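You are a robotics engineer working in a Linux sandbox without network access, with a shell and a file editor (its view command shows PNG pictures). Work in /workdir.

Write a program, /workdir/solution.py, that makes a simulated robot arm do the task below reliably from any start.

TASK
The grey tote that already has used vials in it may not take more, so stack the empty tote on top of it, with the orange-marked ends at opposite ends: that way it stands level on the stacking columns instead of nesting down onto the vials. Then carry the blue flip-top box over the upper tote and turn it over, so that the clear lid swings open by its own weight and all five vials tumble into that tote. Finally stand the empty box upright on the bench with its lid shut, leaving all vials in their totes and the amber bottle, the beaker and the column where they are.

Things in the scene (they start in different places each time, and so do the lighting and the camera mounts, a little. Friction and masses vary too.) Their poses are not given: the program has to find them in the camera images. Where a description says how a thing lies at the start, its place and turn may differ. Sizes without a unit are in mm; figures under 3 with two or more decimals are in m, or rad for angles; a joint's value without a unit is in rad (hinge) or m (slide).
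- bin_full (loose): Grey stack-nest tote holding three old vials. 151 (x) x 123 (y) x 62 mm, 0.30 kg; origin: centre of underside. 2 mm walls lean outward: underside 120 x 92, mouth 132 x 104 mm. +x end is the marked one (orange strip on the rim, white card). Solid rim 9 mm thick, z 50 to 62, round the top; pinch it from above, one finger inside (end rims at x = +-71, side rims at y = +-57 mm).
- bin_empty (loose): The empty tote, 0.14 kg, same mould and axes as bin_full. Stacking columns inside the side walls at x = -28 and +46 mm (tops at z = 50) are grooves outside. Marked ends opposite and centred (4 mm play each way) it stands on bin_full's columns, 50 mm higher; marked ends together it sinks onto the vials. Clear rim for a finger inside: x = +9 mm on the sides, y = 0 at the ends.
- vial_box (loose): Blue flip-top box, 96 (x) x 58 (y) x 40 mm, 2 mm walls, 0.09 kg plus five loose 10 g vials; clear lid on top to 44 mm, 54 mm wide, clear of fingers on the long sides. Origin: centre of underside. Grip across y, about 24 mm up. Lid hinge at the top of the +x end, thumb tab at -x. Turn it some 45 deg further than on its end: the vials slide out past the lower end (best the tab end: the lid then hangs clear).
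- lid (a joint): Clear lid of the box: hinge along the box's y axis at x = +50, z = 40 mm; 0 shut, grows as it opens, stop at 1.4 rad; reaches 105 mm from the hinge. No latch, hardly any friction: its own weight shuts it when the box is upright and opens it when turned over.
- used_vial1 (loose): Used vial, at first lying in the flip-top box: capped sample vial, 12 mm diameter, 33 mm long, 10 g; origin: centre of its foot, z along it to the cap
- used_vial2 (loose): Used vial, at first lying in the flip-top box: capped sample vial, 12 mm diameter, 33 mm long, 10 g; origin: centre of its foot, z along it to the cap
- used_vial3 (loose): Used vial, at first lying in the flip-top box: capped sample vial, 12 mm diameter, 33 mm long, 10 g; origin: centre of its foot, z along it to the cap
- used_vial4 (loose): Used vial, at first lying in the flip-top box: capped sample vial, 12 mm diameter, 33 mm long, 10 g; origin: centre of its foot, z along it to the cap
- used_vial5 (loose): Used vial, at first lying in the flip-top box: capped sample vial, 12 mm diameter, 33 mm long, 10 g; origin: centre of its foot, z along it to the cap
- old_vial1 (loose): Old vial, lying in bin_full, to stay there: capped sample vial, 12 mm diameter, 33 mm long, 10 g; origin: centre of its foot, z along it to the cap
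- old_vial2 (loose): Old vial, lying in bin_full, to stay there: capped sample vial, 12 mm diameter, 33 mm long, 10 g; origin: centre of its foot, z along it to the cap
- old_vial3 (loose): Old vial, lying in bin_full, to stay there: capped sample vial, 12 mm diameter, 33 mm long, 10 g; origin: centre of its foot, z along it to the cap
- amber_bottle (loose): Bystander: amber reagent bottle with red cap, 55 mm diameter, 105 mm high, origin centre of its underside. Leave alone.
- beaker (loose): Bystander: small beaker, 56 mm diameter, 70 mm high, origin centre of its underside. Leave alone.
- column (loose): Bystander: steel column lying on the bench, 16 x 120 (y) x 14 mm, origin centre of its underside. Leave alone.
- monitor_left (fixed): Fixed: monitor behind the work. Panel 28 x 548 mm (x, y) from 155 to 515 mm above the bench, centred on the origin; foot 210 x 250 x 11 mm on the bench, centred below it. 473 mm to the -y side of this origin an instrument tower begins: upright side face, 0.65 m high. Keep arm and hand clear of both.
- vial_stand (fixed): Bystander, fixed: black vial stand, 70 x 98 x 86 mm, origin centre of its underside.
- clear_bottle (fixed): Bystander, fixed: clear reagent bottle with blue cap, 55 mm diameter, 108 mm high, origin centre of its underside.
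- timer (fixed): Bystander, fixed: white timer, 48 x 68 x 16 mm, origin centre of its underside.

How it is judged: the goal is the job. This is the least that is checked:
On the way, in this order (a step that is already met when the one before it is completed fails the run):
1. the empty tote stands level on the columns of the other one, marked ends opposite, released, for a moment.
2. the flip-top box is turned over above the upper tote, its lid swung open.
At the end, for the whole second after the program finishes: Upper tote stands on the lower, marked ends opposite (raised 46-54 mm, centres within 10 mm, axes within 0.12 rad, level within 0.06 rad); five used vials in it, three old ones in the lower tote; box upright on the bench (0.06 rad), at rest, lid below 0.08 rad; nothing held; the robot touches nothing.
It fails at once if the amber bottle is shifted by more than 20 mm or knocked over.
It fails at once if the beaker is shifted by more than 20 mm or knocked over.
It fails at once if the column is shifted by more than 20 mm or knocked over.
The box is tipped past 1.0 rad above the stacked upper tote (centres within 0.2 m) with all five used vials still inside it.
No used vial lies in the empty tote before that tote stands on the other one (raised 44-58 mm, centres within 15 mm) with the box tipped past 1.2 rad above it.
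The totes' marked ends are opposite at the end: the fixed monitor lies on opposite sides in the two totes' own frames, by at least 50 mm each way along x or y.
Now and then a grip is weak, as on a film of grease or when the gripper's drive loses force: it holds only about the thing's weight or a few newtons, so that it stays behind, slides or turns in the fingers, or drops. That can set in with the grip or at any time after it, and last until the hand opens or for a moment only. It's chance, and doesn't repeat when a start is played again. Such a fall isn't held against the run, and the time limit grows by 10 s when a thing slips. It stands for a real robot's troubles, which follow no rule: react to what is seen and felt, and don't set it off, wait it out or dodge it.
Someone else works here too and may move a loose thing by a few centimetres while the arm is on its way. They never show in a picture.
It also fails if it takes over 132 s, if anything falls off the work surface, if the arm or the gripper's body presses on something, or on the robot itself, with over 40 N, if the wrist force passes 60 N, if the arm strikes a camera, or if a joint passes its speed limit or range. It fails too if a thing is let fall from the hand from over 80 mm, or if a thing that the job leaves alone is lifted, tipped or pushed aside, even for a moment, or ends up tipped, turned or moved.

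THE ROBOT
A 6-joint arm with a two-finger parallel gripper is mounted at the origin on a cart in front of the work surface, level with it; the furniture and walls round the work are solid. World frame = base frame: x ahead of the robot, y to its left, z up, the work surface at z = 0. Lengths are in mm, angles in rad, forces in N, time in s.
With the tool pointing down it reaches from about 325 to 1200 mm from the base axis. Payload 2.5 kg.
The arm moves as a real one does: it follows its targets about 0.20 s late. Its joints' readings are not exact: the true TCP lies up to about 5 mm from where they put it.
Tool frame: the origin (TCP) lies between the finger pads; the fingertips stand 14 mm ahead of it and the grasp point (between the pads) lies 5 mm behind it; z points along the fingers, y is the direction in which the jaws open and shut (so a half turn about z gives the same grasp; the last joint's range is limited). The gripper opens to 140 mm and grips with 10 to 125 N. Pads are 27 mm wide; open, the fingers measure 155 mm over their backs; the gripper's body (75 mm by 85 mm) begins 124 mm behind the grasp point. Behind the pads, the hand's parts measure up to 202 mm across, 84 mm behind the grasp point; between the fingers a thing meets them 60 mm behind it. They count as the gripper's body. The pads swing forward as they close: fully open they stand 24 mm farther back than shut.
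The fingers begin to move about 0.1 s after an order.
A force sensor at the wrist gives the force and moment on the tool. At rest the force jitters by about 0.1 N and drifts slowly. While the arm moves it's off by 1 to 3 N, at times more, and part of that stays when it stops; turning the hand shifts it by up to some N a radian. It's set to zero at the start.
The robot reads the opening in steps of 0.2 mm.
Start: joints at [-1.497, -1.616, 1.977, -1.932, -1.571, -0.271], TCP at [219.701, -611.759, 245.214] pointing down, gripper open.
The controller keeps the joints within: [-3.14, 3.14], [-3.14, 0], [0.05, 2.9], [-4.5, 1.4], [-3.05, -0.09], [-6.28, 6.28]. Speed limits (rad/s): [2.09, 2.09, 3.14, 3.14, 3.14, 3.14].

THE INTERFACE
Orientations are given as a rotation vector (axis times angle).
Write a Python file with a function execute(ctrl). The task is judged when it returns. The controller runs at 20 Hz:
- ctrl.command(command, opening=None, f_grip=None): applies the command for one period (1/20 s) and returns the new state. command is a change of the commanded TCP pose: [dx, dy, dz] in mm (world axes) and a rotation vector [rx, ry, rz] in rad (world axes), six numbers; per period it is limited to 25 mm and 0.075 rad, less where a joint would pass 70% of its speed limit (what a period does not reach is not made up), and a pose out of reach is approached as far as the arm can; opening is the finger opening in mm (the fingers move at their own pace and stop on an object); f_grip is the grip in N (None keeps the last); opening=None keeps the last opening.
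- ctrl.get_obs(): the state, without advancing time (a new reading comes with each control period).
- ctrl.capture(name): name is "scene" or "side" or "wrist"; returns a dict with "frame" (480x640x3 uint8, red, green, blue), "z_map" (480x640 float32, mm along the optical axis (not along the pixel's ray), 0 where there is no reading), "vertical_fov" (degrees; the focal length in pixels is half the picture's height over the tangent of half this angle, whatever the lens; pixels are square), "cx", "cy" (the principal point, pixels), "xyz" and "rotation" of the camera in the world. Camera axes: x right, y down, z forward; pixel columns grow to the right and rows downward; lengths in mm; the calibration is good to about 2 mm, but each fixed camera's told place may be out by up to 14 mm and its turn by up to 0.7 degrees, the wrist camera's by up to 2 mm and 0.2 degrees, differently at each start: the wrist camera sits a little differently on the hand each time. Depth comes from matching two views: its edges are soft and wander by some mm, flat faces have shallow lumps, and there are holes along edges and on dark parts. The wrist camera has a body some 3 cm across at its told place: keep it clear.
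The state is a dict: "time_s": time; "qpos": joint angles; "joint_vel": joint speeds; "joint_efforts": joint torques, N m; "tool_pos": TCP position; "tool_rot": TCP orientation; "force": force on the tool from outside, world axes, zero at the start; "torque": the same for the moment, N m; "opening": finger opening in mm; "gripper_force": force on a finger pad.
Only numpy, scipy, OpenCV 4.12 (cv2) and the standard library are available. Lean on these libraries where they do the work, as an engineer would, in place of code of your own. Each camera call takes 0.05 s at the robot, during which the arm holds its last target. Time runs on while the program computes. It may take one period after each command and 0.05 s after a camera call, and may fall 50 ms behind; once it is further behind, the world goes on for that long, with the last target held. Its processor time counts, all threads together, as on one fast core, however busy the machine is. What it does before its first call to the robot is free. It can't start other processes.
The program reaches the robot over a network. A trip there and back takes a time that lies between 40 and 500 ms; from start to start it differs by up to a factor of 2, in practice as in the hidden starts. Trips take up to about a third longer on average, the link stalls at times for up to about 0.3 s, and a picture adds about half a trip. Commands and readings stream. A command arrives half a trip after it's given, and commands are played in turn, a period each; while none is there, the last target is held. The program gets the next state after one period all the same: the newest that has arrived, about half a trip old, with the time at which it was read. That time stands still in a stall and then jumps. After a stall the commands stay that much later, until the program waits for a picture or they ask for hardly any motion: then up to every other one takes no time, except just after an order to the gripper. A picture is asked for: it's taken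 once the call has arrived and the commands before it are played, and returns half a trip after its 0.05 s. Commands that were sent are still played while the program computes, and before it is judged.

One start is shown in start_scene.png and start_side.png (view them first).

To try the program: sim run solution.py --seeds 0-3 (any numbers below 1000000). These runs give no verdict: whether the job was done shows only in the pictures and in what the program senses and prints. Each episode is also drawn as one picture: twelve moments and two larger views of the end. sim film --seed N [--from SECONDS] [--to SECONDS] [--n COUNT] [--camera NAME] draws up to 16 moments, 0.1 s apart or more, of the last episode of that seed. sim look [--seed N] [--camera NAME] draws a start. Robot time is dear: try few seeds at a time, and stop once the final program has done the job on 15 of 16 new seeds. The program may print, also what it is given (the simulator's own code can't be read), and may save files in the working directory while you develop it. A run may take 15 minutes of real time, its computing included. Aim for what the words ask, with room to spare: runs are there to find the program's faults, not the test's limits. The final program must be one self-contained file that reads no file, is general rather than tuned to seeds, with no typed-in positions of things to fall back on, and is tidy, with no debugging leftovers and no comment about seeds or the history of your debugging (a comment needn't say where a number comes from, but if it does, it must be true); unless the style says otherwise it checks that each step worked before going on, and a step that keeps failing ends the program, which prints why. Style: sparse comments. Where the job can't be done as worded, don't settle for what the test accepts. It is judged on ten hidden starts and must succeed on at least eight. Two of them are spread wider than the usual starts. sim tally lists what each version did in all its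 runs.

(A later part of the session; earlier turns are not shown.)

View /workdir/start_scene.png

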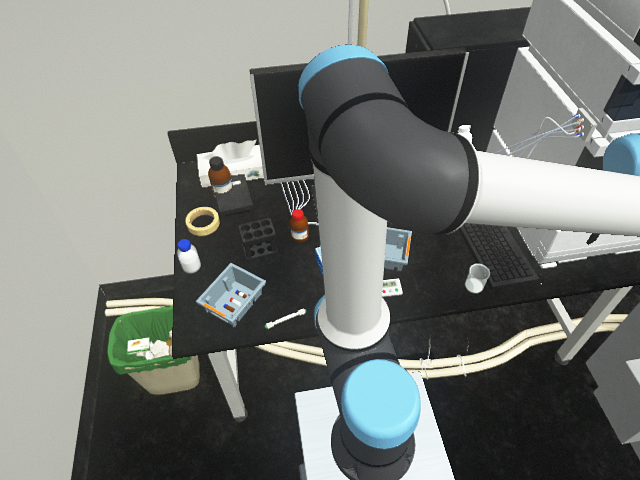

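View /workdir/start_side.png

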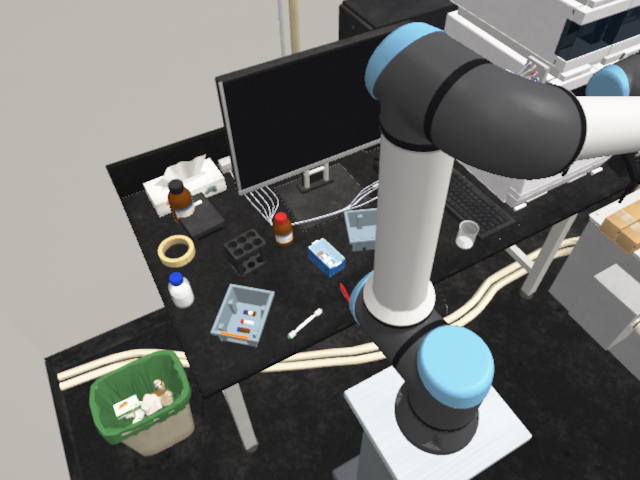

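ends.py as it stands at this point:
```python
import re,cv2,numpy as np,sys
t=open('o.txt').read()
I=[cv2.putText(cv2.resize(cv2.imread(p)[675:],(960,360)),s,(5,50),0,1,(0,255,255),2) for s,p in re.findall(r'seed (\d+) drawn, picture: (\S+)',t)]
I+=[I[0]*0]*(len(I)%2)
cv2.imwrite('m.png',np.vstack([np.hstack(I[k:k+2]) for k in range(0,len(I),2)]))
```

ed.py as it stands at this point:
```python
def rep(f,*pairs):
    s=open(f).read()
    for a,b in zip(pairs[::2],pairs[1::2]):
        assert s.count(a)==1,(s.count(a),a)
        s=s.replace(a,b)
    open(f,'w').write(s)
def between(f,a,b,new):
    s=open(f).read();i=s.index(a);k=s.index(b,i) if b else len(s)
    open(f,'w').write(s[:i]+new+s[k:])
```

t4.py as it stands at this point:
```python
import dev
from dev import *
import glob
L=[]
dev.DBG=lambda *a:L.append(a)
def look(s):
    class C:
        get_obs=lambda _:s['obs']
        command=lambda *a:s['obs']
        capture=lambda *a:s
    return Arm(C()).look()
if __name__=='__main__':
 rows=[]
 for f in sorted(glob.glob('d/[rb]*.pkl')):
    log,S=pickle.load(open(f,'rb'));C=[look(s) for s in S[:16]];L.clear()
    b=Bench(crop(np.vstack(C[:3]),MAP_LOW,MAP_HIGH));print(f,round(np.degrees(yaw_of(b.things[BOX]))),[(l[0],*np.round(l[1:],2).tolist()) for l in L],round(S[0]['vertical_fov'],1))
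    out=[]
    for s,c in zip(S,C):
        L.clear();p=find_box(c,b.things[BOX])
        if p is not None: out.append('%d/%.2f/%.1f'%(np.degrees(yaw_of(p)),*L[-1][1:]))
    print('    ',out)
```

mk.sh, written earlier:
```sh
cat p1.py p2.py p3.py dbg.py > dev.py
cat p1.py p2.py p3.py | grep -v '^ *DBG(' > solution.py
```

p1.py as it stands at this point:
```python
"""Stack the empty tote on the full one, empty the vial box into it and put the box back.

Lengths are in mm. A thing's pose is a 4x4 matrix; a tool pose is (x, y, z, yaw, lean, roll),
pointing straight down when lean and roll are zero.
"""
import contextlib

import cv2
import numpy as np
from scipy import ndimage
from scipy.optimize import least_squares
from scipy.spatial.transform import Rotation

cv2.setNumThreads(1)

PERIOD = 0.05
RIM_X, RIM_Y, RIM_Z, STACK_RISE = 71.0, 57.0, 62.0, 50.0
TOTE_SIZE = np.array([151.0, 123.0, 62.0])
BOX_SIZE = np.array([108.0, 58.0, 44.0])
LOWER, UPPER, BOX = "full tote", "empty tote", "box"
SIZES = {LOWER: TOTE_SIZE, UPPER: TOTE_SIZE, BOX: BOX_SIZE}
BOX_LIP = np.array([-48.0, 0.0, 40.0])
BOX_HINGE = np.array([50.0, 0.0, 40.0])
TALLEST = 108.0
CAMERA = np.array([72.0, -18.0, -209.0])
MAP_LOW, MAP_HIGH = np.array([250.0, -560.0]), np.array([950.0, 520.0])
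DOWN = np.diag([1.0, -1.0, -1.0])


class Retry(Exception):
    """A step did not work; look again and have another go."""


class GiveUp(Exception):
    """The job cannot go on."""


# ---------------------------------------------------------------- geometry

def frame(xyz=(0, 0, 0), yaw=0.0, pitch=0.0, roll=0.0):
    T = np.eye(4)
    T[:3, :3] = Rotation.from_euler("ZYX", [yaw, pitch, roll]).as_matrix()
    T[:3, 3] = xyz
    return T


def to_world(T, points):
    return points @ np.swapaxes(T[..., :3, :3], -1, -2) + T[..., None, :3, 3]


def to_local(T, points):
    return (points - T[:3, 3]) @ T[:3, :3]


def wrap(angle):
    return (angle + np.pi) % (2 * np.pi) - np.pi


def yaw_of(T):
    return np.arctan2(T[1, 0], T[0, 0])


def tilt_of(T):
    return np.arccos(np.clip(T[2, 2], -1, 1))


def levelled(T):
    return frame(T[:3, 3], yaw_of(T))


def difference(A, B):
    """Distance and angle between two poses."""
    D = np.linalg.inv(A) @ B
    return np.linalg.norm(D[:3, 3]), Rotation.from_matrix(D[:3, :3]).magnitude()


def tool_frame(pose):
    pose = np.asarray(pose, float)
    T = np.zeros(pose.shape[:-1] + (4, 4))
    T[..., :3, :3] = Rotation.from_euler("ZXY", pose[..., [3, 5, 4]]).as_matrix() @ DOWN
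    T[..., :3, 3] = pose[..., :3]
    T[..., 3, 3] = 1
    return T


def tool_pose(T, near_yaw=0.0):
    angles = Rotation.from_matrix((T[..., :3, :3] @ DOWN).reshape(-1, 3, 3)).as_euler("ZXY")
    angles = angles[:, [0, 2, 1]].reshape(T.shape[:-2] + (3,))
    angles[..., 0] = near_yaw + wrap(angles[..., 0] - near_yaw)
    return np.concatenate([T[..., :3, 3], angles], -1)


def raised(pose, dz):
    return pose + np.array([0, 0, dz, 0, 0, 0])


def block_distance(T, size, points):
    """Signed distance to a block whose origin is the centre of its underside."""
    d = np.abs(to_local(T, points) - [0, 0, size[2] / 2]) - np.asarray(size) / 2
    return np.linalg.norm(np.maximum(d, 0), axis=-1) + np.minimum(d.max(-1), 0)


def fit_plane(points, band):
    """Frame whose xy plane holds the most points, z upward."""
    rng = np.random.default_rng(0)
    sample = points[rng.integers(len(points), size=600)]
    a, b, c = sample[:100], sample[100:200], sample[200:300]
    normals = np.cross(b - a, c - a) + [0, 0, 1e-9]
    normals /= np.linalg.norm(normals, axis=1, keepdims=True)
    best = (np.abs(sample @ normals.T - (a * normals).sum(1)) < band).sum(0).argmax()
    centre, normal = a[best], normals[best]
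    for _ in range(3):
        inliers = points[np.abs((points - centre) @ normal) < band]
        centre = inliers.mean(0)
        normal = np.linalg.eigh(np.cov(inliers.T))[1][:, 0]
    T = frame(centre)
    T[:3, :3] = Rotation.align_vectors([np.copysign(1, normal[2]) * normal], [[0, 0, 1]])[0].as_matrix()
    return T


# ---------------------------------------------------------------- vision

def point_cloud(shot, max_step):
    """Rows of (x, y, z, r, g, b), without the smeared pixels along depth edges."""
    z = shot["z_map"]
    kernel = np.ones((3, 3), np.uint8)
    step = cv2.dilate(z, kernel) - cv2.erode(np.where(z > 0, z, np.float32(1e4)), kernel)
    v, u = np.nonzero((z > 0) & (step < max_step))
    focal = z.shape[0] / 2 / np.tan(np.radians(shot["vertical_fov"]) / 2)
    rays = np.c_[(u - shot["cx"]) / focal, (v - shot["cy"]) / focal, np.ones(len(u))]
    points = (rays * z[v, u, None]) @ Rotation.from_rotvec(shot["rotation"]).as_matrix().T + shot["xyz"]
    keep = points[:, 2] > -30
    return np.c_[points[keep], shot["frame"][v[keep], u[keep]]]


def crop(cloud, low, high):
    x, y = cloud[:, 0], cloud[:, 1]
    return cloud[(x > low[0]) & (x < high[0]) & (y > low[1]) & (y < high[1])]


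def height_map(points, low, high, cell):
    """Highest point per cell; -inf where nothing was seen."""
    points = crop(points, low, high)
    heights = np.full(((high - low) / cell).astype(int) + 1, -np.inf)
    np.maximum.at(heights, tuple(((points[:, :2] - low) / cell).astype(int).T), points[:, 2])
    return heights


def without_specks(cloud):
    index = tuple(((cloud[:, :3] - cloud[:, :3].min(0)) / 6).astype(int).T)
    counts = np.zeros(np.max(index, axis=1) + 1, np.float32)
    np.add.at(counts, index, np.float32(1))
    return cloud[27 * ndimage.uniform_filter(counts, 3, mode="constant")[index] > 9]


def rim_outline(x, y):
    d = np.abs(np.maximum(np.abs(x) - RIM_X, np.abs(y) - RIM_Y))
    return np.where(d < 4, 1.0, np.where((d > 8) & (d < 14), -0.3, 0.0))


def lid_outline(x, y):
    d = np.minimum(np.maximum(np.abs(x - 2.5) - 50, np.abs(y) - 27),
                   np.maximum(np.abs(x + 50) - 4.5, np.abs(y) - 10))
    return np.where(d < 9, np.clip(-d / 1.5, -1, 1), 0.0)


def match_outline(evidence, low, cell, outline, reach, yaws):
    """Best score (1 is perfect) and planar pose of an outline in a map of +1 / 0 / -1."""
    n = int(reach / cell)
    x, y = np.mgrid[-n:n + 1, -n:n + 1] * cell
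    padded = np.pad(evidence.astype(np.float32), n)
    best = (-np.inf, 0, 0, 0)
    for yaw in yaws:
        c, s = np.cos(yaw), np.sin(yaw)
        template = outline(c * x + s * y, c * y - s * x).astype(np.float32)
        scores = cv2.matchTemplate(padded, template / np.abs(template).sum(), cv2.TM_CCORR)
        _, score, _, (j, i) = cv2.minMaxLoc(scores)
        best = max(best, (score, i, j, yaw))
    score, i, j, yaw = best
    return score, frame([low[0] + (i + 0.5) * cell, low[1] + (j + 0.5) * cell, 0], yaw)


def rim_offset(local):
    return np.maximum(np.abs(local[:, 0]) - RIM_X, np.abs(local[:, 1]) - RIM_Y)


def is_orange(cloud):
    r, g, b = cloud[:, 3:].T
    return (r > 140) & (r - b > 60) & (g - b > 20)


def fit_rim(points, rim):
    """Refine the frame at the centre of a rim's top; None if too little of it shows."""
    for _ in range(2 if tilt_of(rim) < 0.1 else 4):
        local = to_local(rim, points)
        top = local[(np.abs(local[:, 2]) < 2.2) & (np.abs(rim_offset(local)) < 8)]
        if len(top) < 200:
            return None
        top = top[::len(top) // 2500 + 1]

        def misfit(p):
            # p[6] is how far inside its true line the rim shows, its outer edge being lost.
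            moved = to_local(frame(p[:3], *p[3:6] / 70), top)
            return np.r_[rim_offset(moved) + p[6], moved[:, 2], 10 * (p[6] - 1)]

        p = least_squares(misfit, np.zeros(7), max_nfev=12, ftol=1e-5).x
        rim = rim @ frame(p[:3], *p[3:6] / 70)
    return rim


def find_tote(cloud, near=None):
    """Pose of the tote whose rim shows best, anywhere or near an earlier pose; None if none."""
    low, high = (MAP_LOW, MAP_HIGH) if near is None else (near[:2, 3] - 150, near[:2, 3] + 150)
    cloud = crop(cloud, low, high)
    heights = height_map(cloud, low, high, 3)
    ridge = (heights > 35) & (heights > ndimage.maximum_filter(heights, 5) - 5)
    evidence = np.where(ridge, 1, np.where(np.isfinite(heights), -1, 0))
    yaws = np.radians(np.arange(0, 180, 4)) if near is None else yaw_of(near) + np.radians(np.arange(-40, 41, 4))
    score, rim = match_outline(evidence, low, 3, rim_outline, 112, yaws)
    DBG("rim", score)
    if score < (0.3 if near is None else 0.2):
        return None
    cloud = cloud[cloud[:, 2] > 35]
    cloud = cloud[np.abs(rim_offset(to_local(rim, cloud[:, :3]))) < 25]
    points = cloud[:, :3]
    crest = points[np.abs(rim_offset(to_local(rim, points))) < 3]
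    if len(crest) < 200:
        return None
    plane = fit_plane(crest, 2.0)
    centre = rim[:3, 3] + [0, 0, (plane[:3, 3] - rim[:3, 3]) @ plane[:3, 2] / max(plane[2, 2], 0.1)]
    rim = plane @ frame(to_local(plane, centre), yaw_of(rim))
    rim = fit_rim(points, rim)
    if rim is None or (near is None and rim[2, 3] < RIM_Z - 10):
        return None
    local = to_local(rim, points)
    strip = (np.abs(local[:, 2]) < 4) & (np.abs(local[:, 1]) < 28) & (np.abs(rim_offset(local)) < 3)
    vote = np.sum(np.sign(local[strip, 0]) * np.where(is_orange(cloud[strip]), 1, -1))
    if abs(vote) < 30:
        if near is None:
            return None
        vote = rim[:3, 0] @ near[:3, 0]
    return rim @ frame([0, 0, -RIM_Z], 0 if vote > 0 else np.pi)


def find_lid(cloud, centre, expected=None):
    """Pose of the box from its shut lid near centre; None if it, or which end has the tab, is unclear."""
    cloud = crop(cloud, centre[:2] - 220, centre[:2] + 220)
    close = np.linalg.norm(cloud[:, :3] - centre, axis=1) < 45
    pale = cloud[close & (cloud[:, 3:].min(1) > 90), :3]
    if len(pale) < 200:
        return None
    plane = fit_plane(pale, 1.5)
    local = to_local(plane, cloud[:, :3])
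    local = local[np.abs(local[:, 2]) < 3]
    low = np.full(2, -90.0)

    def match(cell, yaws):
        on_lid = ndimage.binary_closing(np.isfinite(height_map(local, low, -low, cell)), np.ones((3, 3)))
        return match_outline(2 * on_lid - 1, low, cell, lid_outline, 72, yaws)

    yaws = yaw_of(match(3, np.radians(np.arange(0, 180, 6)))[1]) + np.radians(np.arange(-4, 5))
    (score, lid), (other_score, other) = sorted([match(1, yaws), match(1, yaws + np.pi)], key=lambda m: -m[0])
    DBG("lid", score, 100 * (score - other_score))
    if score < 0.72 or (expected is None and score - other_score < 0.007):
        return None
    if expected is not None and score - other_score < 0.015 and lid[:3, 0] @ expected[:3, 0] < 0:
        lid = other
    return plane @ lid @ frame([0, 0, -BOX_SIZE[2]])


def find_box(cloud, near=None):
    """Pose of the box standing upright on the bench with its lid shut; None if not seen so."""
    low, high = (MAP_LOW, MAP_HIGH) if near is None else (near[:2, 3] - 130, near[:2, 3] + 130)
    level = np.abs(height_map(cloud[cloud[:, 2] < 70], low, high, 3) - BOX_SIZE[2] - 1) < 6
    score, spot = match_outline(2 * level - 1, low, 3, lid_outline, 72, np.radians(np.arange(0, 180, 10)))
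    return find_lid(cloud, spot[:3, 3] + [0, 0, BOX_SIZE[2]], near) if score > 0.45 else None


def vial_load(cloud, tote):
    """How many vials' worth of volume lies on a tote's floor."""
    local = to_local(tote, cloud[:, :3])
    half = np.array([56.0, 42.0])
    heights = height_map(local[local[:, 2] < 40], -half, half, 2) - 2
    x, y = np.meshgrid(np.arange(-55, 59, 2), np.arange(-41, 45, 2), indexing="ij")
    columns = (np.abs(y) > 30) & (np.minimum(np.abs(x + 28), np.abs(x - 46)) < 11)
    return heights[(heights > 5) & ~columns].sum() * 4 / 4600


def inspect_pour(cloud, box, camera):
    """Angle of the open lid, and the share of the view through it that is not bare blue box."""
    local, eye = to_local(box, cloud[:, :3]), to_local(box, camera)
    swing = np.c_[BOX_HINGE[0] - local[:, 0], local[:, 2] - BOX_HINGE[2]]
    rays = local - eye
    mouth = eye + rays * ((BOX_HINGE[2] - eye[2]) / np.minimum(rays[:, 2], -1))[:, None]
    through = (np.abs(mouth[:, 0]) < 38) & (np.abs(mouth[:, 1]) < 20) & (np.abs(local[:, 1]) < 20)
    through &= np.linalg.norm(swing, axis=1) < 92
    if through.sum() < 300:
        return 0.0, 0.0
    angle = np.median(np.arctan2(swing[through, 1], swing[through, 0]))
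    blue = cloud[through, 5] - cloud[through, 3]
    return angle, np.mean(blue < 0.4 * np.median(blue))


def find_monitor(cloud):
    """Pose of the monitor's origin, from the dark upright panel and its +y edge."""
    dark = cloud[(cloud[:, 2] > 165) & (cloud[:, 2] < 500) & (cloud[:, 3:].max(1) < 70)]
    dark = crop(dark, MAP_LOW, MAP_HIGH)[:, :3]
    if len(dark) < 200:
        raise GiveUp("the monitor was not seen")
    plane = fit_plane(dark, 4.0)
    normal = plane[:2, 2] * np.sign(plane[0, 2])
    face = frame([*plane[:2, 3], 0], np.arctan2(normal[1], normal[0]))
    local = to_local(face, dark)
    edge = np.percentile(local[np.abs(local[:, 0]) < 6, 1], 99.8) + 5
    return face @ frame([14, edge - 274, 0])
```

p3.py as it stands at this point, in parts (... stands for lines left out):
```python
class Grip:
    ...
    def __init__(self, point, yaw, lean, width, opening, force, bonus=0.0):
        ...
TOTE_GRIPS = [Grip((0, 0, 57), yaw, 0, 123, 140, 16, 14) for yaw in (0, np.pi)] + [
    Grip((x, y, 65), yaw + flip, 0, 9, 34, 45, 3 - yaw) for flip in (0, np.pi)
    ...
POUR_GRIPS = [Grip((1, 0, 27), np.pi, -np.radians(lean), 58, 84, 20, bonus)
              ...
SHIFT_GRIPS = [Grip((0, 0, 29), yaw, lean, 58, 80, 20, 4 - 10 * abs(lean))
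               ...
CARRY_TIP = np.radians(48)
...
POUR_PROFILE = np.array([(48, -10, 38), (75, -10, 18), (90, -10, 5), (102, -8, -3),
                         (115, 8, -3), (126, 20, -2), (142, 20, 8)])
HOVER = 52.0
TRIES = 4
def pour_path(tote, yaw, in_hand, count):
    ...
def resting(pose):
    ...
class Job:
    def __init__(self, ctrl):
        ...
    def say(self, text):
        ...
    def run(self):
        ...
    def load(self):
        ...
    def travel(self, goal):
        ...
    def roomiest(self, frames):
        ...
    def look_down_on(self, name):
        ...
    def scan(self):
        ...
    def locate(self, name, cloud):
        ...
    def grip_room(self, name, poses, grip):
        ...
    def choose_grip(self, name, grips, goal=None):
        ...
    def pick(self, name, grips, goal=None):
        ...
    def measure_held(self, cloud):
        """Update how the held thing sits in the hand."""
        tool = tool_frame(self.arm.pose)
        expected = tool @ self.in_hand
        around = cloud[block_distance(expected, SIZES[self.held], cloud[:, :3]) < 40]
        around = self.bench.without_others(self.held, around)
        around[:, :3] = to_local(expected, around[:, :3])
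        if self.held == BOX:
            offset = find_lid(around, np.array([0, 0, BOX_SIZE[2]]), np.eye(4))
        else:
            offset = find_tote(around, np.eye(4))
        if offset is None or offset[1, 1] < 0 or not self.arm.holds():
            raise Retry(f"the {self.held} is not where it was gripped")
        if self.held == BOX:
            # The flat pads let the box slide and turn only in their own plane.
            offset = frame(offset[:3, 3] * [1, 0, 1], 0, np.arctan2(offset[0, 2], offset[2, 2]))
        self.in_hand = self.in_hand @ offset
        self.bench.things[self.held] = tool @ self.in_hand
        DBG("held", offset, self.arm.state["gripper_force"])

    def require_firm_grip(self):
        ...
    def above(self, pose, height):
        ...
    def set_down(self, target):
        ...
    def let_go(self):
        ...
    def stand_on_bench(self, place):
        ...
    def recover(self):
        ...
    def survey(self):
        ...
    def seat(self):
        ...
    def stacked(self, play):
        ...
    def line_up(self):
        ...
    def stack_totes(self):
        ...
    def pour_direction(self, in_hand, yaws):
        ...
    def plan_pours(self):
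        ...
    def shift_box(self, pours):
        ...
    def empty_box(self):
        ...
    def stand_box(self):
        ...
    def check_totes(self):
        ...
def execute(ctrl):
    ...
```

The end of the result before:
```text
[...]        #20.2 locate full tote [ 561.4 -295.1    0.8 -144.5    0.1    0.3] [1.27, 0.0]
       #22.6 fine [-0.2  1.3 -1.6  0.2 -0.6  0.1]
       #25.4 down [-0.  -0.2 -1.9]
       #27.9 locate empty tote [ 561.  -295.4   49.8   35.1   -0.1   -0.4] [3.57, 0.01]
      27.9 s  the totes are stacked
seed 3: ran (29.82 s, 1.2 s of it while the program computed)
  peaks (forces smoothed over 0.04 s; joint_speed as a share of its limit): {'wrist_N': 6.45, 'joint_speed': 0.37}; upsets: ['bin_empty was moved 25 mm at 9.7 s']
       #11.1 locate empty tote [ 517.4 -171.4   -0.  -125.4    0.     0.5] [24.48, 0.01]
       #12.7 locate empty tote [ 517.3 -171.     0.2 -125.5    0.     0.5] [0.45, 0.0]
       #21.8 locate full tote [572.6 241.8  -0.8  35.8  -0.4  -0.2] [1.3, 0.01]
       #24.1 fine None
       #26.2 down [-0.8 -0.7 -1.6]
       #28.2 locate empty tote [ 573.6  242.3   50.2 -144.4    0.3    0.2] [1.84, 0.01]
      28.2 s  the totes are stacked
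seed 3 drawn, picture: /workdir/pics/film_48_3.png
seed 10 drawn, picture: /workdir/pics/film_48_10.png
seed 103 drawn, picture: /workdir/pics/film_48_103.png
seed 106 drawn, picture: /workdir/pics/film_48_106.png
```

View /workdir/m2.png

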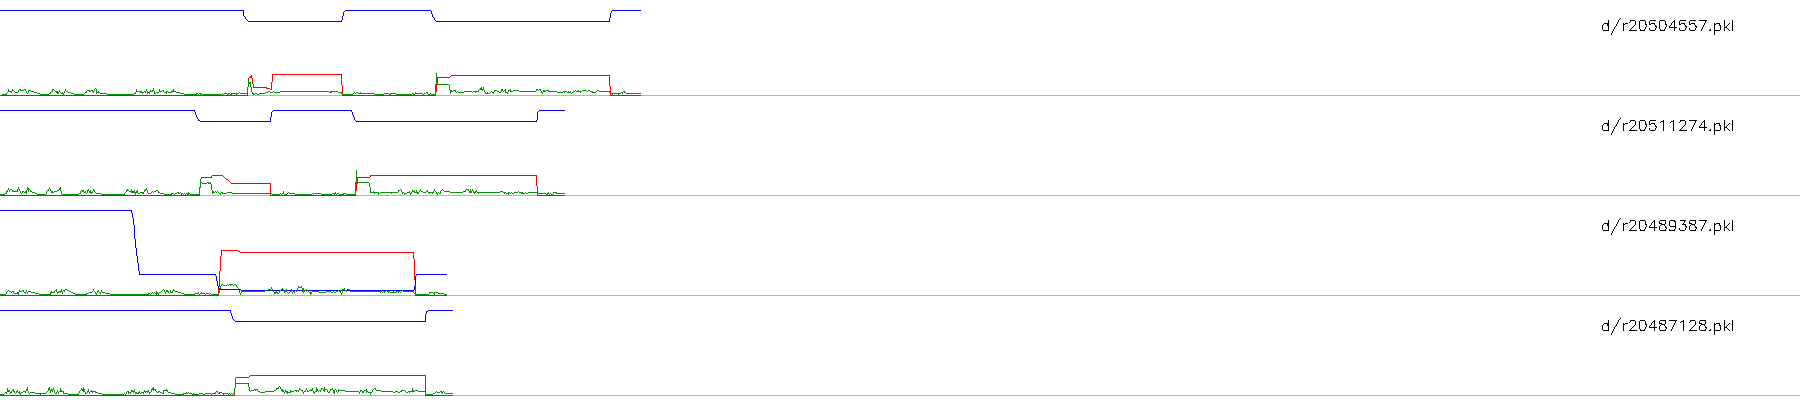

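```bash
cd /workdir; grep -c -i -E "dbg|seed" solution.py; sim run solution.py --seeds 200-207 > o.txt; grep -v -E "drawn|printed|found both|s  done" o.txt; sim tally | tail -1; python3 ends.py
```

View /workdir/m.png

```text
0
seed 200: ran (60.49 s, 1.3 s of it while the program computed)
  peaks (forces smoothed over 0.04 s; joint_speed as a share of its limit): {'wrist_N': 5.27, 'joint_speed': 0.5}
      26.4 s  the totes are stacked
      47.7 s  the lid swung open and the box is empty
      55.9 s  the box stands on the bench, lid shut
      58.8 s  about 5.0 vials by volume lie in the upper tote
seed 201: ran (77.15 s, 1.61 s of it while the program computed)
  peaks (forces smoothed over 0.04 s; joint_speed as a share of its limit): {'wrist_N': 5.36, 'joint_speed': 0.5}
      29.1 s  the totes are stacked
      44.3 s  turned the box for the pouring grip
      63.7 s  the lid swung open and the box is empty
      72.3 s  the box stands on the bench, lid shut
      75.4 s  about 5.0 vials by volume lie in the upper tote
seed 202: ran (61.96 s, 1.42 s of it while the program computed)
  peaks (forces smoothed over 0.04 s; joint_speed as a share of its limit): {'wrist_N': 5.46, 'joint_speed': 0.5}
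      26.5 s  the totes are stacked
      48.1 s  the lid swung open and the box is empty
      57.6 s  the box stands on the bench, lid shut
      60.4 s  about 4.9 vials by volume lie in the upper tote
seed 203: ran (80.39 s, 1.74 s of it while the program computed)
  peaks (forces smoothed over 0.04 s; joint_speed as a share of its limit): {'wrist_N': 5.62, 'joint_speed': 0.5}; upsets: ['bin_empty was moved 23 mm at 11.3 s']
      29.6 s  the totes are stacked
      44.4 s  turned the box for the pouring grip
      66.9 s  the lid swung open and the box is empty
      75.5 s  the box stands on the bench, lid shut
      78.7 s  about 5.1 vials by volume lie in the upper tote
seed 204: ran (27.77 s, 1.96 s of it while the program computed)
  peaks (forces smoothed over 0.04 s; joint_speed as a share of its limit): {'wrist_N': 2.76, 'joint_speed': 0.42}
       6.8 s  survey: the box was not found
      13.2 s  survey: the box was not found
      19.5 s  survey: the box was not found
      25.8 s  survey: the box was not found
      25.8 s  stopped: survey keeps failing: the box was not found
seed 205: ran (78.77 s, 1.41 s of it while the program computed)
  peaks (forces smoothed over 0.04 s; joint_speed as a share of its limit): {'wrist_N': 4.28, 'joint_speed': 0.47}; upsets: ['bin_empty was moved 21 mm at 10.8 s']
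      28.8 s  the totes are stacked
      45.2 s  turned the box for the pouring grip
      67.1 s  the lid swung open and the box is empty
      74.6 s  the box stands on the bench, lid shut
      77.2 s  about 4.7 vials by volume lie in the upper tote
seed 206: ran (64.83 s, 1.35 s of it while the program computed)
  peaks (forces smoothed over 0.04 s; joint_speed as a share of its limit): {'wrist_N': 5.55, 'joint_speed': 0.5}; upsets: ['bin_empty was moved 22 mm at 10.4 s']
      28.4 s  the totes are stacked
      50.6 s  the lid swung open and the box is empty
      59.5 s  the box stands on the bench, lid shut
      63.1 s  about 4.5 vials by volume lie in the upper tote
seed 207: ran (79.07 s, 1.69 s of it while the program computed)
  peaks (forces smoothed over 0.04 s; joint_speed as a share of its limit): {'wrist_N': 5.95, 'joint_speed': 0.49}; upsets: ['bin_empty was moved 16 mm at 8.8 s']
      26.5 s  the totes are stacked
      41.0 s  turned the box for the pouring grip
      64.8 s  the lid swung open and the box is empty
      74.2 s  the box stands on the bench, lid shut
      77.4 s  about 5.7 vials by volume lie in the upper tote
8 run
version 13, solution.py as it stands: 8 runs, on seeds 200-207; peak wrist force 6 N, highest fall 66 mm, largest shift of a thing to be left alone 0 mm
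```

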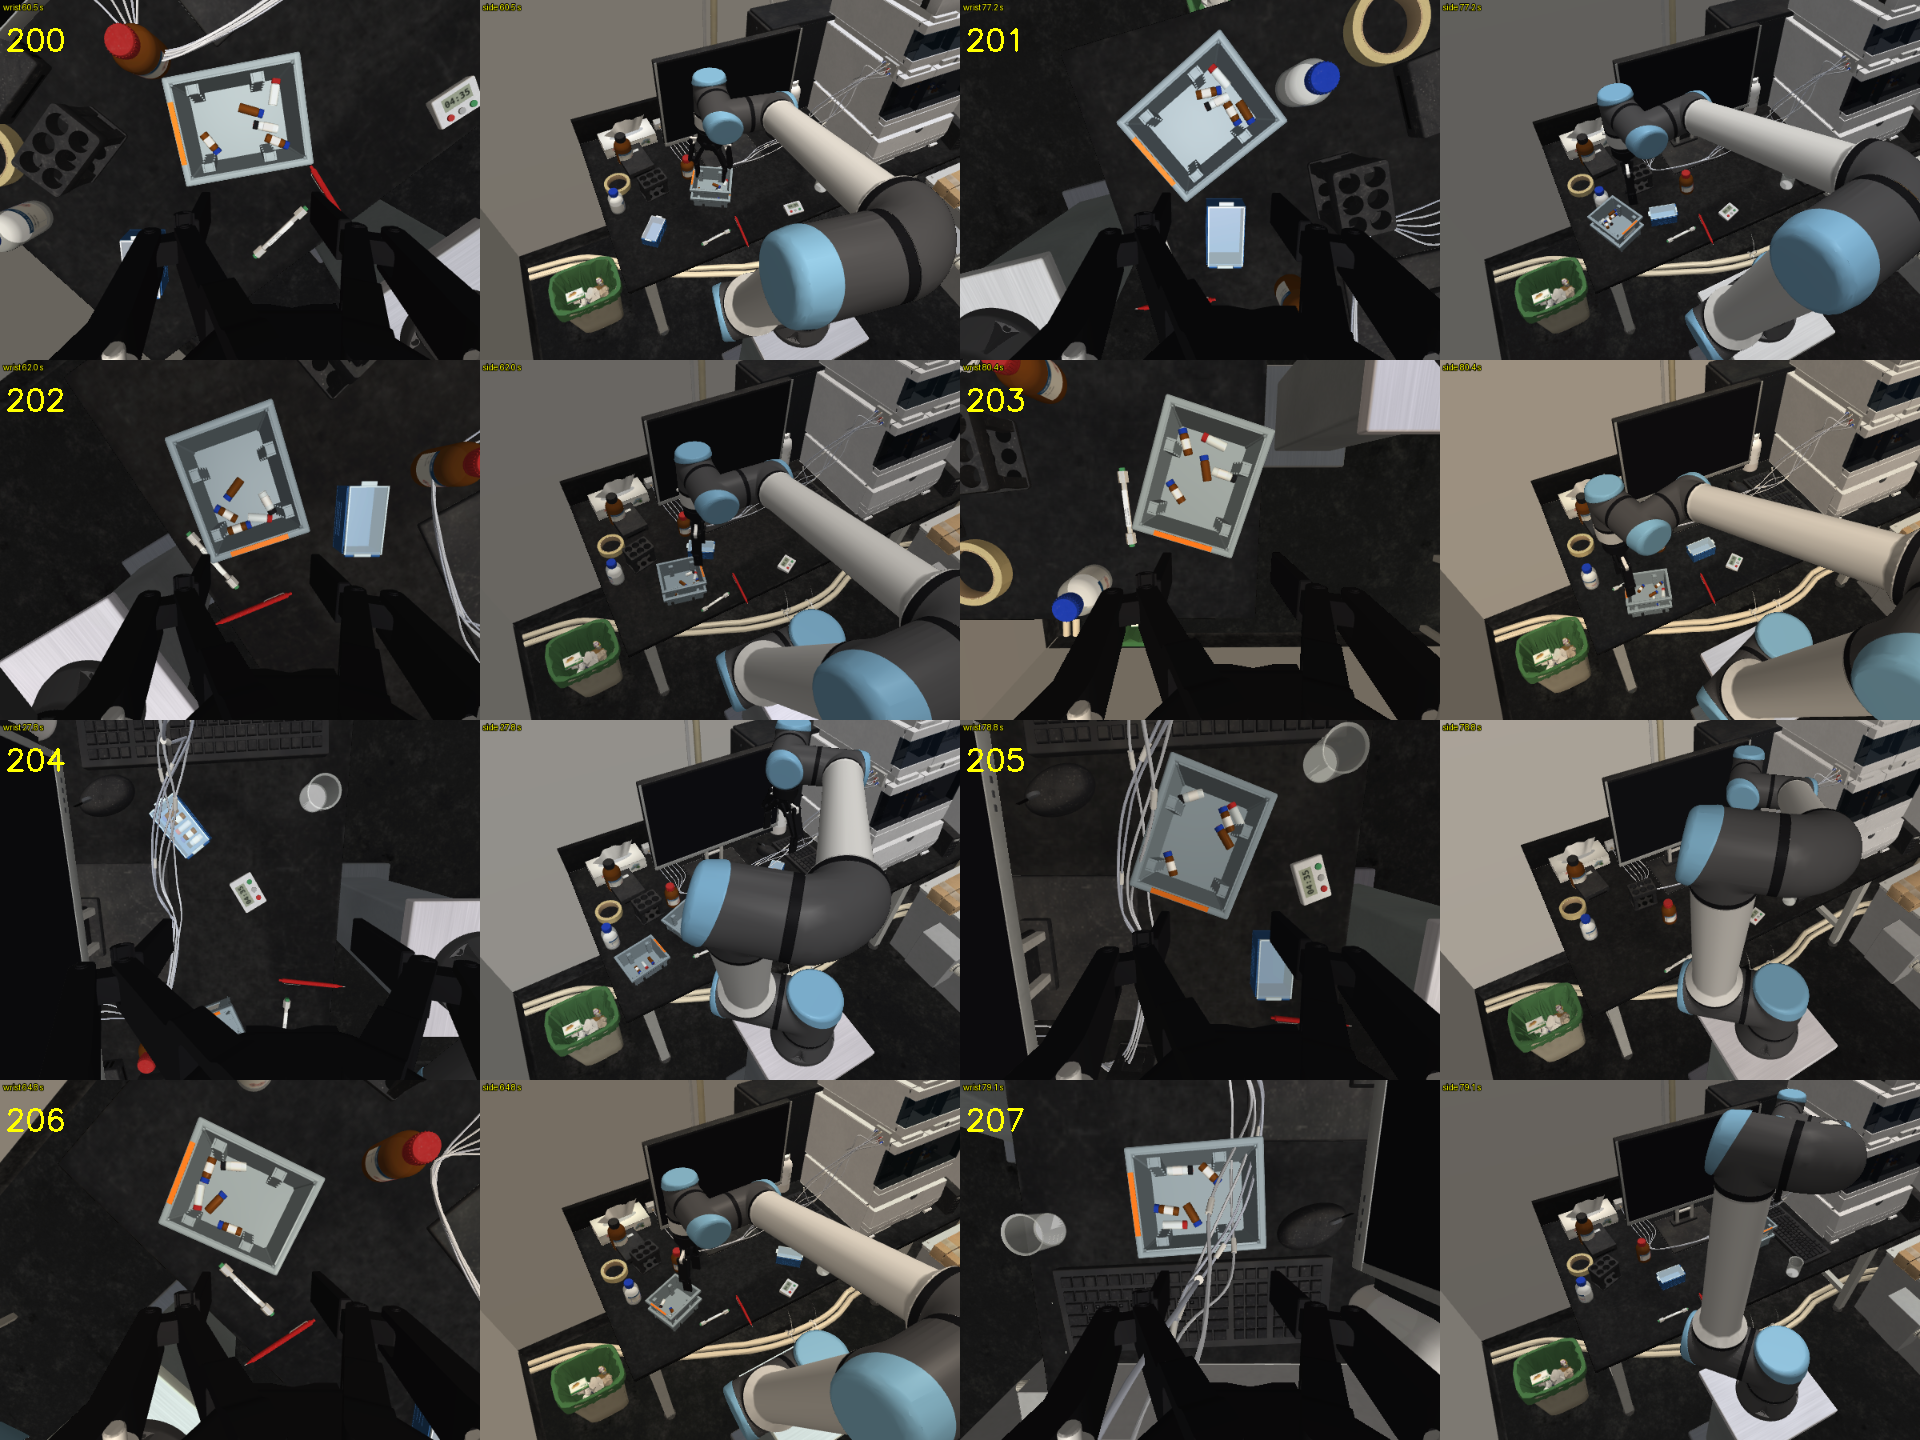

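```bash
cd /workdir; cp dev.py old.py; python3 - <<'E'
from ed import *
for f in ('p1.py','p2.py','p3.py'):
    s=open(f).read().replace('cloud[:, 3:]','cloud[:, RGB]');open(f,'w').write(s)
rep('p1.py','DOWN =','RGB, EYE = slice(3, 6), slice(6, 9)\nDOWN =','"""Rows of (x, y, z, r, g, b), without','"""Rows of point, colour and camera position, without',
'shot["frame"][v[keep], u[keep]]]','shot["frame"][v[keep], u[keep]], np.tile(shot["xyz"], (keep.sum(), 1))]')
between('p1.py','def find_lid','def vial_load','''def find_lid(cloud, centre, expected=None):
    """Pose of the box from its shut lid near centre, which may be partly hidden; None if not seen."""
    cloud = crop(cloud, centre[:2] - 400, centre[:2] + 400)
    close = np.linalg.norm(cloud[:, :3] - centre, axis=1) < 45
    pale = cloud[close & (cloud[:, RGB].min(1) > 90), :3]
    if len(pale) < 200:
        return None
    plane = fit_plane(pale, 1.5)
    local = to_local(plane, cloud[:, :3])
    below = local[:, 2] < -6
    eye = to_local(plane, cloud[below, EYE])
    # Where a ray goes on through the lid's plane there is no lid.
    pierced = eye + (local[below] - eye) * (eye[:, 2:] / np.maximum(eye[:, 2:] - local[below, 2:], 1))
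    low = np.full(2, -90.0)

    def evidence(cell):
        lid, gap = (ndimage.binary_closing(np.isfinite(height_map(points, low, -low, cell)), np.ones((3, 3)))
                    for points in (local[np.abs(local[:, 2]) < 3], pierced))
        return np.where(lid, 1, -1 * gap)

    _, rough = match_outline(evidence(3), low, 3, lid_outline, 72, np.radians(np.arange(0, 180, 6)))
    seen, yaws = evidence(1), yaw_of(rough) + np.radians(np.arange(-5, 6))
    (score, lid), (other_score, other) = sorted(
        (match_outline(seen, low, 1, lid_outline, 72, yaws + flip) for flip in (0, np.pi)), key=lambda m: -m[0])
    cells = np.argwhere(seen)
    votes = seen[seen != 0] * lid_outline(*to_local(lid, np.c_[low + cells + 0.5, 0 * cells[:, 0]]).T[:2])
    DBG("lid", score, 100 * (score - other_score), votes.sum() / np.abs(votes).sum())
    if score < 0.25 or votes.sum() < 0.75 * np.abs(votes).sum():
        return None
    if expected is not None and score - other_score < 0.012 and (plane @ lid)[:3, 0] @ expected[:3, 0] < 0:
        lid = other
    return plane @ lid @ frame([0, 0, -BOX_SIZE[2]])


def find_box(cloud, near=None):
    """Pose of the box standing upright on the bench with its lid shut; None if not seen so."""
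    low, high = (MAP_LOW, MAP_HIGH) if near is None else (near[:2, 3] - 130, near[:2, 3] + 130)
    cloud = cloud[cloud[:, 2] < 70]
    level = np.abs(height_map(cloud[cloud[:, RGB].min(1) > 90], low, high, 3) - BOX_SIZE[2] - 1) < 6
    bare = np.abs(height_map(cloud, low, high, 3)) < 30
    score, spot = match_outline(1 * level - bare, low, 3, lid_outline, 72, np.radians(np.arange(0, 180, 10)))
    if score < 0.25:
        return None
    return find_lid(crop(cloud, spot[:2, 3] - 180, spot[:2, 3] + 180), spot[:3, 3] + [0, 0, BOX_SIZE[2]], near)


''')
rep('p1.py','    cloud = crop(cloud, centre[:2] - 400, centre[:2] + 400)\n','')
between('p3.py','        around = cloud[block_distance','        self.in_hand = self.in_hand @ offset','''        if self.held != BOX:
            cloud = self.bench.without_others(self.held, cloud[block_distance(expected, TOTE_SIZE, cloud[:, :3]) < 40])
        local = np.c_[to_local(expected, cloud[:, :3]), cloud[:, RGB], to_local(expected, cloud[:, EYE])]
        offset = find_lid(local, BOX_SIZE * [0, 0, 1], np.eye(4)) if self.held == BOX else find_tote(local, np.eye(4))
        if offset is None or not self.arm.holds():
            raise Retry(f"the {self.held} is not where it was gripped")
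        if self.held == BOX:
            # The flat pads let the box slide and turn only in their own plane.
            ends = frame(yaw=np.pi * (offset[1, 1] < 0))
            offset = frame(offset[:3, 3] * [1, 0, 1], 0, np.arctan2(offset[0, 2], offset[2, 2])) @ ends
''')
E
sh mk.sh; cat > t10.py <<'E'
from t4 import *
import old
old.DBG=lambda *a:0
np.set_printoptions(precision=2)
for f in sorted(glob.glob('d/r*.pkl')):
    log,S=pickle.load(open(f,'rb'));C=[look(s) for s in S[:22]];L.clear();t=time.process_time()
    b=Bench(crop(np.vstack(C[:3]),MAP_LOW,MAP_HIGH));t=time.process_time()-t;l=L[-1][1:];bo=old.Bench(crop(np.vstack(C[:3]),MAP_LOW,MAP_HIGH)[:,:6])
    out=[]
    for s,c in zip(S,C):
        o=s['obs'];T=frame(o['tool_pos']);T[:3,:3]=Rotation.from_rotvec(o['tool_rot']).as_matrix();L.clear()
        if 75<o['opening']<90 and o['tool_pos'][2]<90:
            p=find_box(c,T);q=old.find_box(c[:,:6],T)
        elif 50<o['opening']<60 and T[2,2]<-.4:
            G=[T@np.linalg.inv(g.tool) for g in (POUR_GRIPS[0],)][0]
            cc=np.c_[to_local(G,c[:,:3]),c[:,RGB],to_local(G,c[:,EYE])];ce=np.array([0,0,44.])
            p=find_lid(cc,ce);q=old.find_lid(cc[np.linalg.norm(cc[:,:3],axis=1)<110,:6],ce,np.eye(4))
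        else: continue
        out.append('NONE%d%d'%(p is None,q is None) if p is None or q is None else '%.2f/%.1f/%.2f:%.1f,%.0f'%(*L[-1][1:],difference(p,q)[0],57*difference(p,q)[1]))
    print(f[3:],'%.1fs'%t,np.array(l),np.array(difference(b.things[BOX],bo.things[BOX])),*out)
E
OMP_NUM_THREADS=1 python3 t10.py
```

```text
17781884.pkl 0.9s [0.86 2.68 1.  ] [0.51 0.  ] 0.89/2.1/0.99:0.0,0 0.82/3.1/0.99:0.0,0 0.82/2.9/0.99:1.0,0 0.82/2.9/0.99:1.0,0 0.91/3.2/0.99:0.0,0
17811222.pkl 0.8s [0.86 2.63 0.98] [0. 0.] 0.94/3.6/0.99:0.1,0 0.81/5.0/0.99:0.0,0 0.81/4.6/0.99:0.0,1 0.87/2.8/0.97:1.4,0 0.80/1.1/0.99:0.0,0 0.79/1.3/0.98:1.0,2 0.79/1.1/0.99:0.0,0 0.88/2.0/0.98:1.4,0
18293471.pkl 0.7s [0.85 1.5  0.99] [1.47 0.02] 0.84/1.5/0.97:1.9,1 0.80/2.2/0.99:0.0,0 0.80/1.9/0.99:1.0,1 0.81/1.8/0.99:1.0,0 0.87/2.8/0.98:1.0,0
18301447.pkl 0.8s [0.91 2.21 0.99] [0. 0.] 0.84/2.2/0.98:1.4,1 0.81/2.2/0.99:1.0,0 0.80/2.4/0.99:1.0,0 0.80/1.9/0.99:1.0,0 0.87/3.0/0.98:1.4,1
18311952.pkl 0.8s [0.91 2.56 0.99] [0. 0.] 0.94/3.6/0.99:0.3,0 0.80/4.2/0.99:0.0,1 0.77/3.7/0.99:0.0,1 0.86/1.9/0.98:1.4,1 0.76/2.2/0.99:0.0,0 0.79/1.6/0.98:1.0,0 0.75/1.8/0.99:0.0,0 0.88/2.0/0.98:1.4,1
18319100.pkl 0.8s [0.89 2.99 0.98] [0.19 0.  ] 0.94/3.8/0.99:0.0,0 0.80/3.6/0.99:1.0,1 0.80/3.9/0.99:1.0,1 0.85/2.3/0.97:1.4,1 0.80/1.4/0.99:1.0,0 0.80/1.4/0.98:1.0,0 0.80/1.8/0.99:1.0,0 0.86/1.5/0.98:0.0,1
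18375545.pkl 0.8s [0.92 2.51 0.98] [0.96 0.  ] 0.87/3.0/0.98:1.6,1 0.81/2.1/0.99:0.0,0 0.81/2.9/0.99:1.0,0 0.80/2.1/0.99:1.0,0 0.89/3.4/0.98:0.3,0
18383246.pkl 0.7s [0.91 3.12 1.  ] [0. 0.] 0.85/1.6/0.98:1.4,1 0.80/1.3/0.99:1.0,0 0.81/1.8/0.99:1.0,1 0.81/1.5/0.99:0.0,0 0.89/2.6/0.99:1.2,0
18415656.pkl 0.7s [0.86 3.16 0.98] [1. 0.] 0.95/3.9/0.99:0.0,0 0.80/4.3/0.99:0.0,1 0.78/3.6/0.99:0.0,1 0.87/2.5/0.99:1.4,0 0.80/2.1/0.99:0.0,0 0.79/1.5/0.99:1.0,0 0.78/2.8/0.99:1.0,0 0.88/2.0/0.99:0.0,0
18435662.pkl 0.8s [0.88 2.36 0.97] [0.56 0.  ] 0.95/4.0/0.99:0.6,0 0.81/4.5/0.99:1.0,2 0.78/3.6/0.99:1.0,2 0.89/2.3/0.98:1.0,0 0.80/2.9/0.99:1.0,0 0.80/1.9/0.99:1.0,2 0.77/2.3/0.99:1.0,2 0.89/2.4/0.99:0.0,0
18745714.pkl 0.7s [0.86 1.51 0.99] [0.   0.02]
18816964.pkl 0.8s [0.93 2.78 0.99] [0.36 0.  ] 0.95/3.7/0.99:0.0,0 0.80/3.2/0.99:0.0,1 0.81/3.8/0.99:0.0,1 0.87/2.7/0.98:0.8,1 0.81/2.5/0.99:1.0,0 0.81/2.5/0.99:0.0,0 0.82/2.9/0.99:1.0,0 0.88/2.4/0.99:0.2,0
18841841.pkl 0.8s [0.93 3.46 0.98] [0.44 0.  ]
18945464.pkl 0.8s [0.93 3.95 0.99] [0.43 0.01] 0.95/3.7/0.99:0.6,1 0.82/3.9/0.99:0.0,1 0.82/4.2/0.99:0.0,1 0.86/1.7/0.99:0.0,0 0.82/3.0/0.99:1.0,1 0.82/3.2/0.99:1.0,2 0.79/2.7/0.99:0.0,0 0.89/2.0/0.99:0.0,0 0.90/2.4/0.99:1.8,0 0.82/3.5/0.99:0.0,1 0.82/2.8/0.99:1.0,0
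19429280.pkl 0.8s [0.92 3.54 0.98] [0.36 0.  ] 0.86/2.3/0.98:2.2,0 0.80/2.5/0.98:1.0,0 0.80/2.1/0.99:1.0,0 0.80/2.1/0.99:1.4,0 0.88/2.5/0.99:0.2,1
19430495.pkl 0.8s [0.86 1.7  0.99] [0.   0.02] 0.87/2.9/0.99:0.4,1 0.82/2.2/0.99:0.0,0 0.80/2.1/0.99:1.4,1 0.81/1.8/0.99:1.0,0 0.88/2.5/0.98:1.4,0
19509702.pkl 0.7s [0.92 4.02 0.99] [0. 0.] 0.94/3.3/0.99:0.0,0 0.82/4.8/0.99:1.0,2 0.82/4.5/1.00:1.0,1 0.86/2.7/0.98:2.2,0 0.80/0.9/0.98:0.0,2 0.81/2.1/0.99:0.0,1 0.79/1.7/0.98:0.0,2 0.89/3.1/0.99:0.0,0 0.90/2.9/0.99:0.0,0 0.81/1.3/0.99:1.0,1 0.81/2.5/0.99:1.0,2 0.79/1.8/0.99:1.0,2 0.89/3.0/0.99:0.0,0 0.90/2.4/0.99:0.0,0
19622124.pkl 0.8s [0.93 3.72 0.99] [0.59 0.  ] 0.94/3.2/0.99:0.0,0 0.82/4.4/0.99:0.0,1 0.82/4.3/0.99:0.0,1 0.87/2.6/0.98:1.0,1 0.81/2.5/0.99:0.0,0 0.81/2.6/1.00:0.0,0 0.81/2.4/0.99:1.0,1 0.89/2.9/0.99:0.0,0
19627767.pkl 0.8s [0.9  3.29 0.95] [0.38 0.01] 0.95/3.7/0.99:0.0,0 0.81/4.3/0.99:0.0,2 0.80/3.7/0.99:0.0,2 0.85/2.0/0.97:2.2,0 0.81/2.3/0.99:0.0,1 0.81/3.0/0.99:1.0,1 0.81/3.0/0.99:0.0,1 0.88/2.7/0.98:2.2,1
19633219.pkl 0.7s [0.92 3.15 0.98] [0. 0.] 0.94/3.6/0.99:0.8,0 0.81/3.3/0.98:1.0,0 0.81/3.8/0.99:0.0,0 0.86/2.9/0.99:1.0,0 0.82/2.3/0.99:1.0,0 0.80/1.9/0.98:1.4,0 0.81/1.8/0.99:1.0,0 0.89/2.4/0.99:1.4,0
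19633504.pkl 0.8s [0.93 3.95 0.99] [0.43 0.01] 0.95/3.3/0.99:1.0,0 0.81/3.6/0.99:1.4,2 0.81/4.2/0.99:0.0,0 0.87/3.1/0.99:1.5,1 0.81/2.1/0.99:0.0,2 0.81/2.4/0.99:1.0,2 0.79/2.7/0.99:1.0,2 0.89/3.4/0.99:0.5,0
19708551.pkl 0.7s [0.94 2.3  0.99] [0. 0.] 0.85/1.6/0.99:0.0,0 0.81/2.2/0.99:0.0,0 0.80/1.8/0.98:0.0,0 0.81/2.5/0.99:1.0,0 0.88/2.9/0.98:1.0,1
19716085.pkl 0.8s [0.9  2.22 0.98] [0.21 0.  ] 0.95/4.1/0.99:0.9,0 0.82/3.8/0.99:0.0,0 0.81/3.6/0.98:0.0,0 0.86/2.8/0.98:1.4,1 0.81/2.6/0.98:1.0,1 0.80/1.8/0.99:0.0,1 0.81/2.6/0.99:1.0,2 0.88/3.2/0.98:1.4,1
19907685.pkl 0.8s [0.94 2.74 0.98] [0. 0.] 0.86/2.4/0.98:1.4,0 0.81/2.3/0.99:0.0,0 0.84/2.0/0.97:1.7,0 0.80/1.7/0.99:1.0,0 0.80/1.6/0.99:1.0,1 0.79/1.0/0.98:1.0,0 0.85/1.9/0.98:1.1,1
19925034.pkl 0.8s [0.9  2.42 0.99] [0.   0.02] 0.95/3.3/0.99:0.3,0 0.81/4.0/0.99:0.0,0 0.95/3.2/0.99:0.5,1 0.80/3.5/0.99:0.0,1 0.81/4.3/0.99:0.0,1 0.86/2.4/0.98:2.1,1 0.81/2.2/0.98:1.0,0 0.80/2.3/0.99:0.0,0
20379981.pkl 0.7s [0.89 2.39 0.99] [0.18 0.  ]
20487128.pkl 0.8s [0.88 2.71 0.98] [0. 0.]
20489387.pkl 0.8s [0.87 2.13 0.96] [0. 0.]
20504557.pkl 0.7s [0.89 2.39 0.99] [0.18 0.  ]
20511274.pkl 0.7s [0.92 2.46 0.98] [0. 0.]
```

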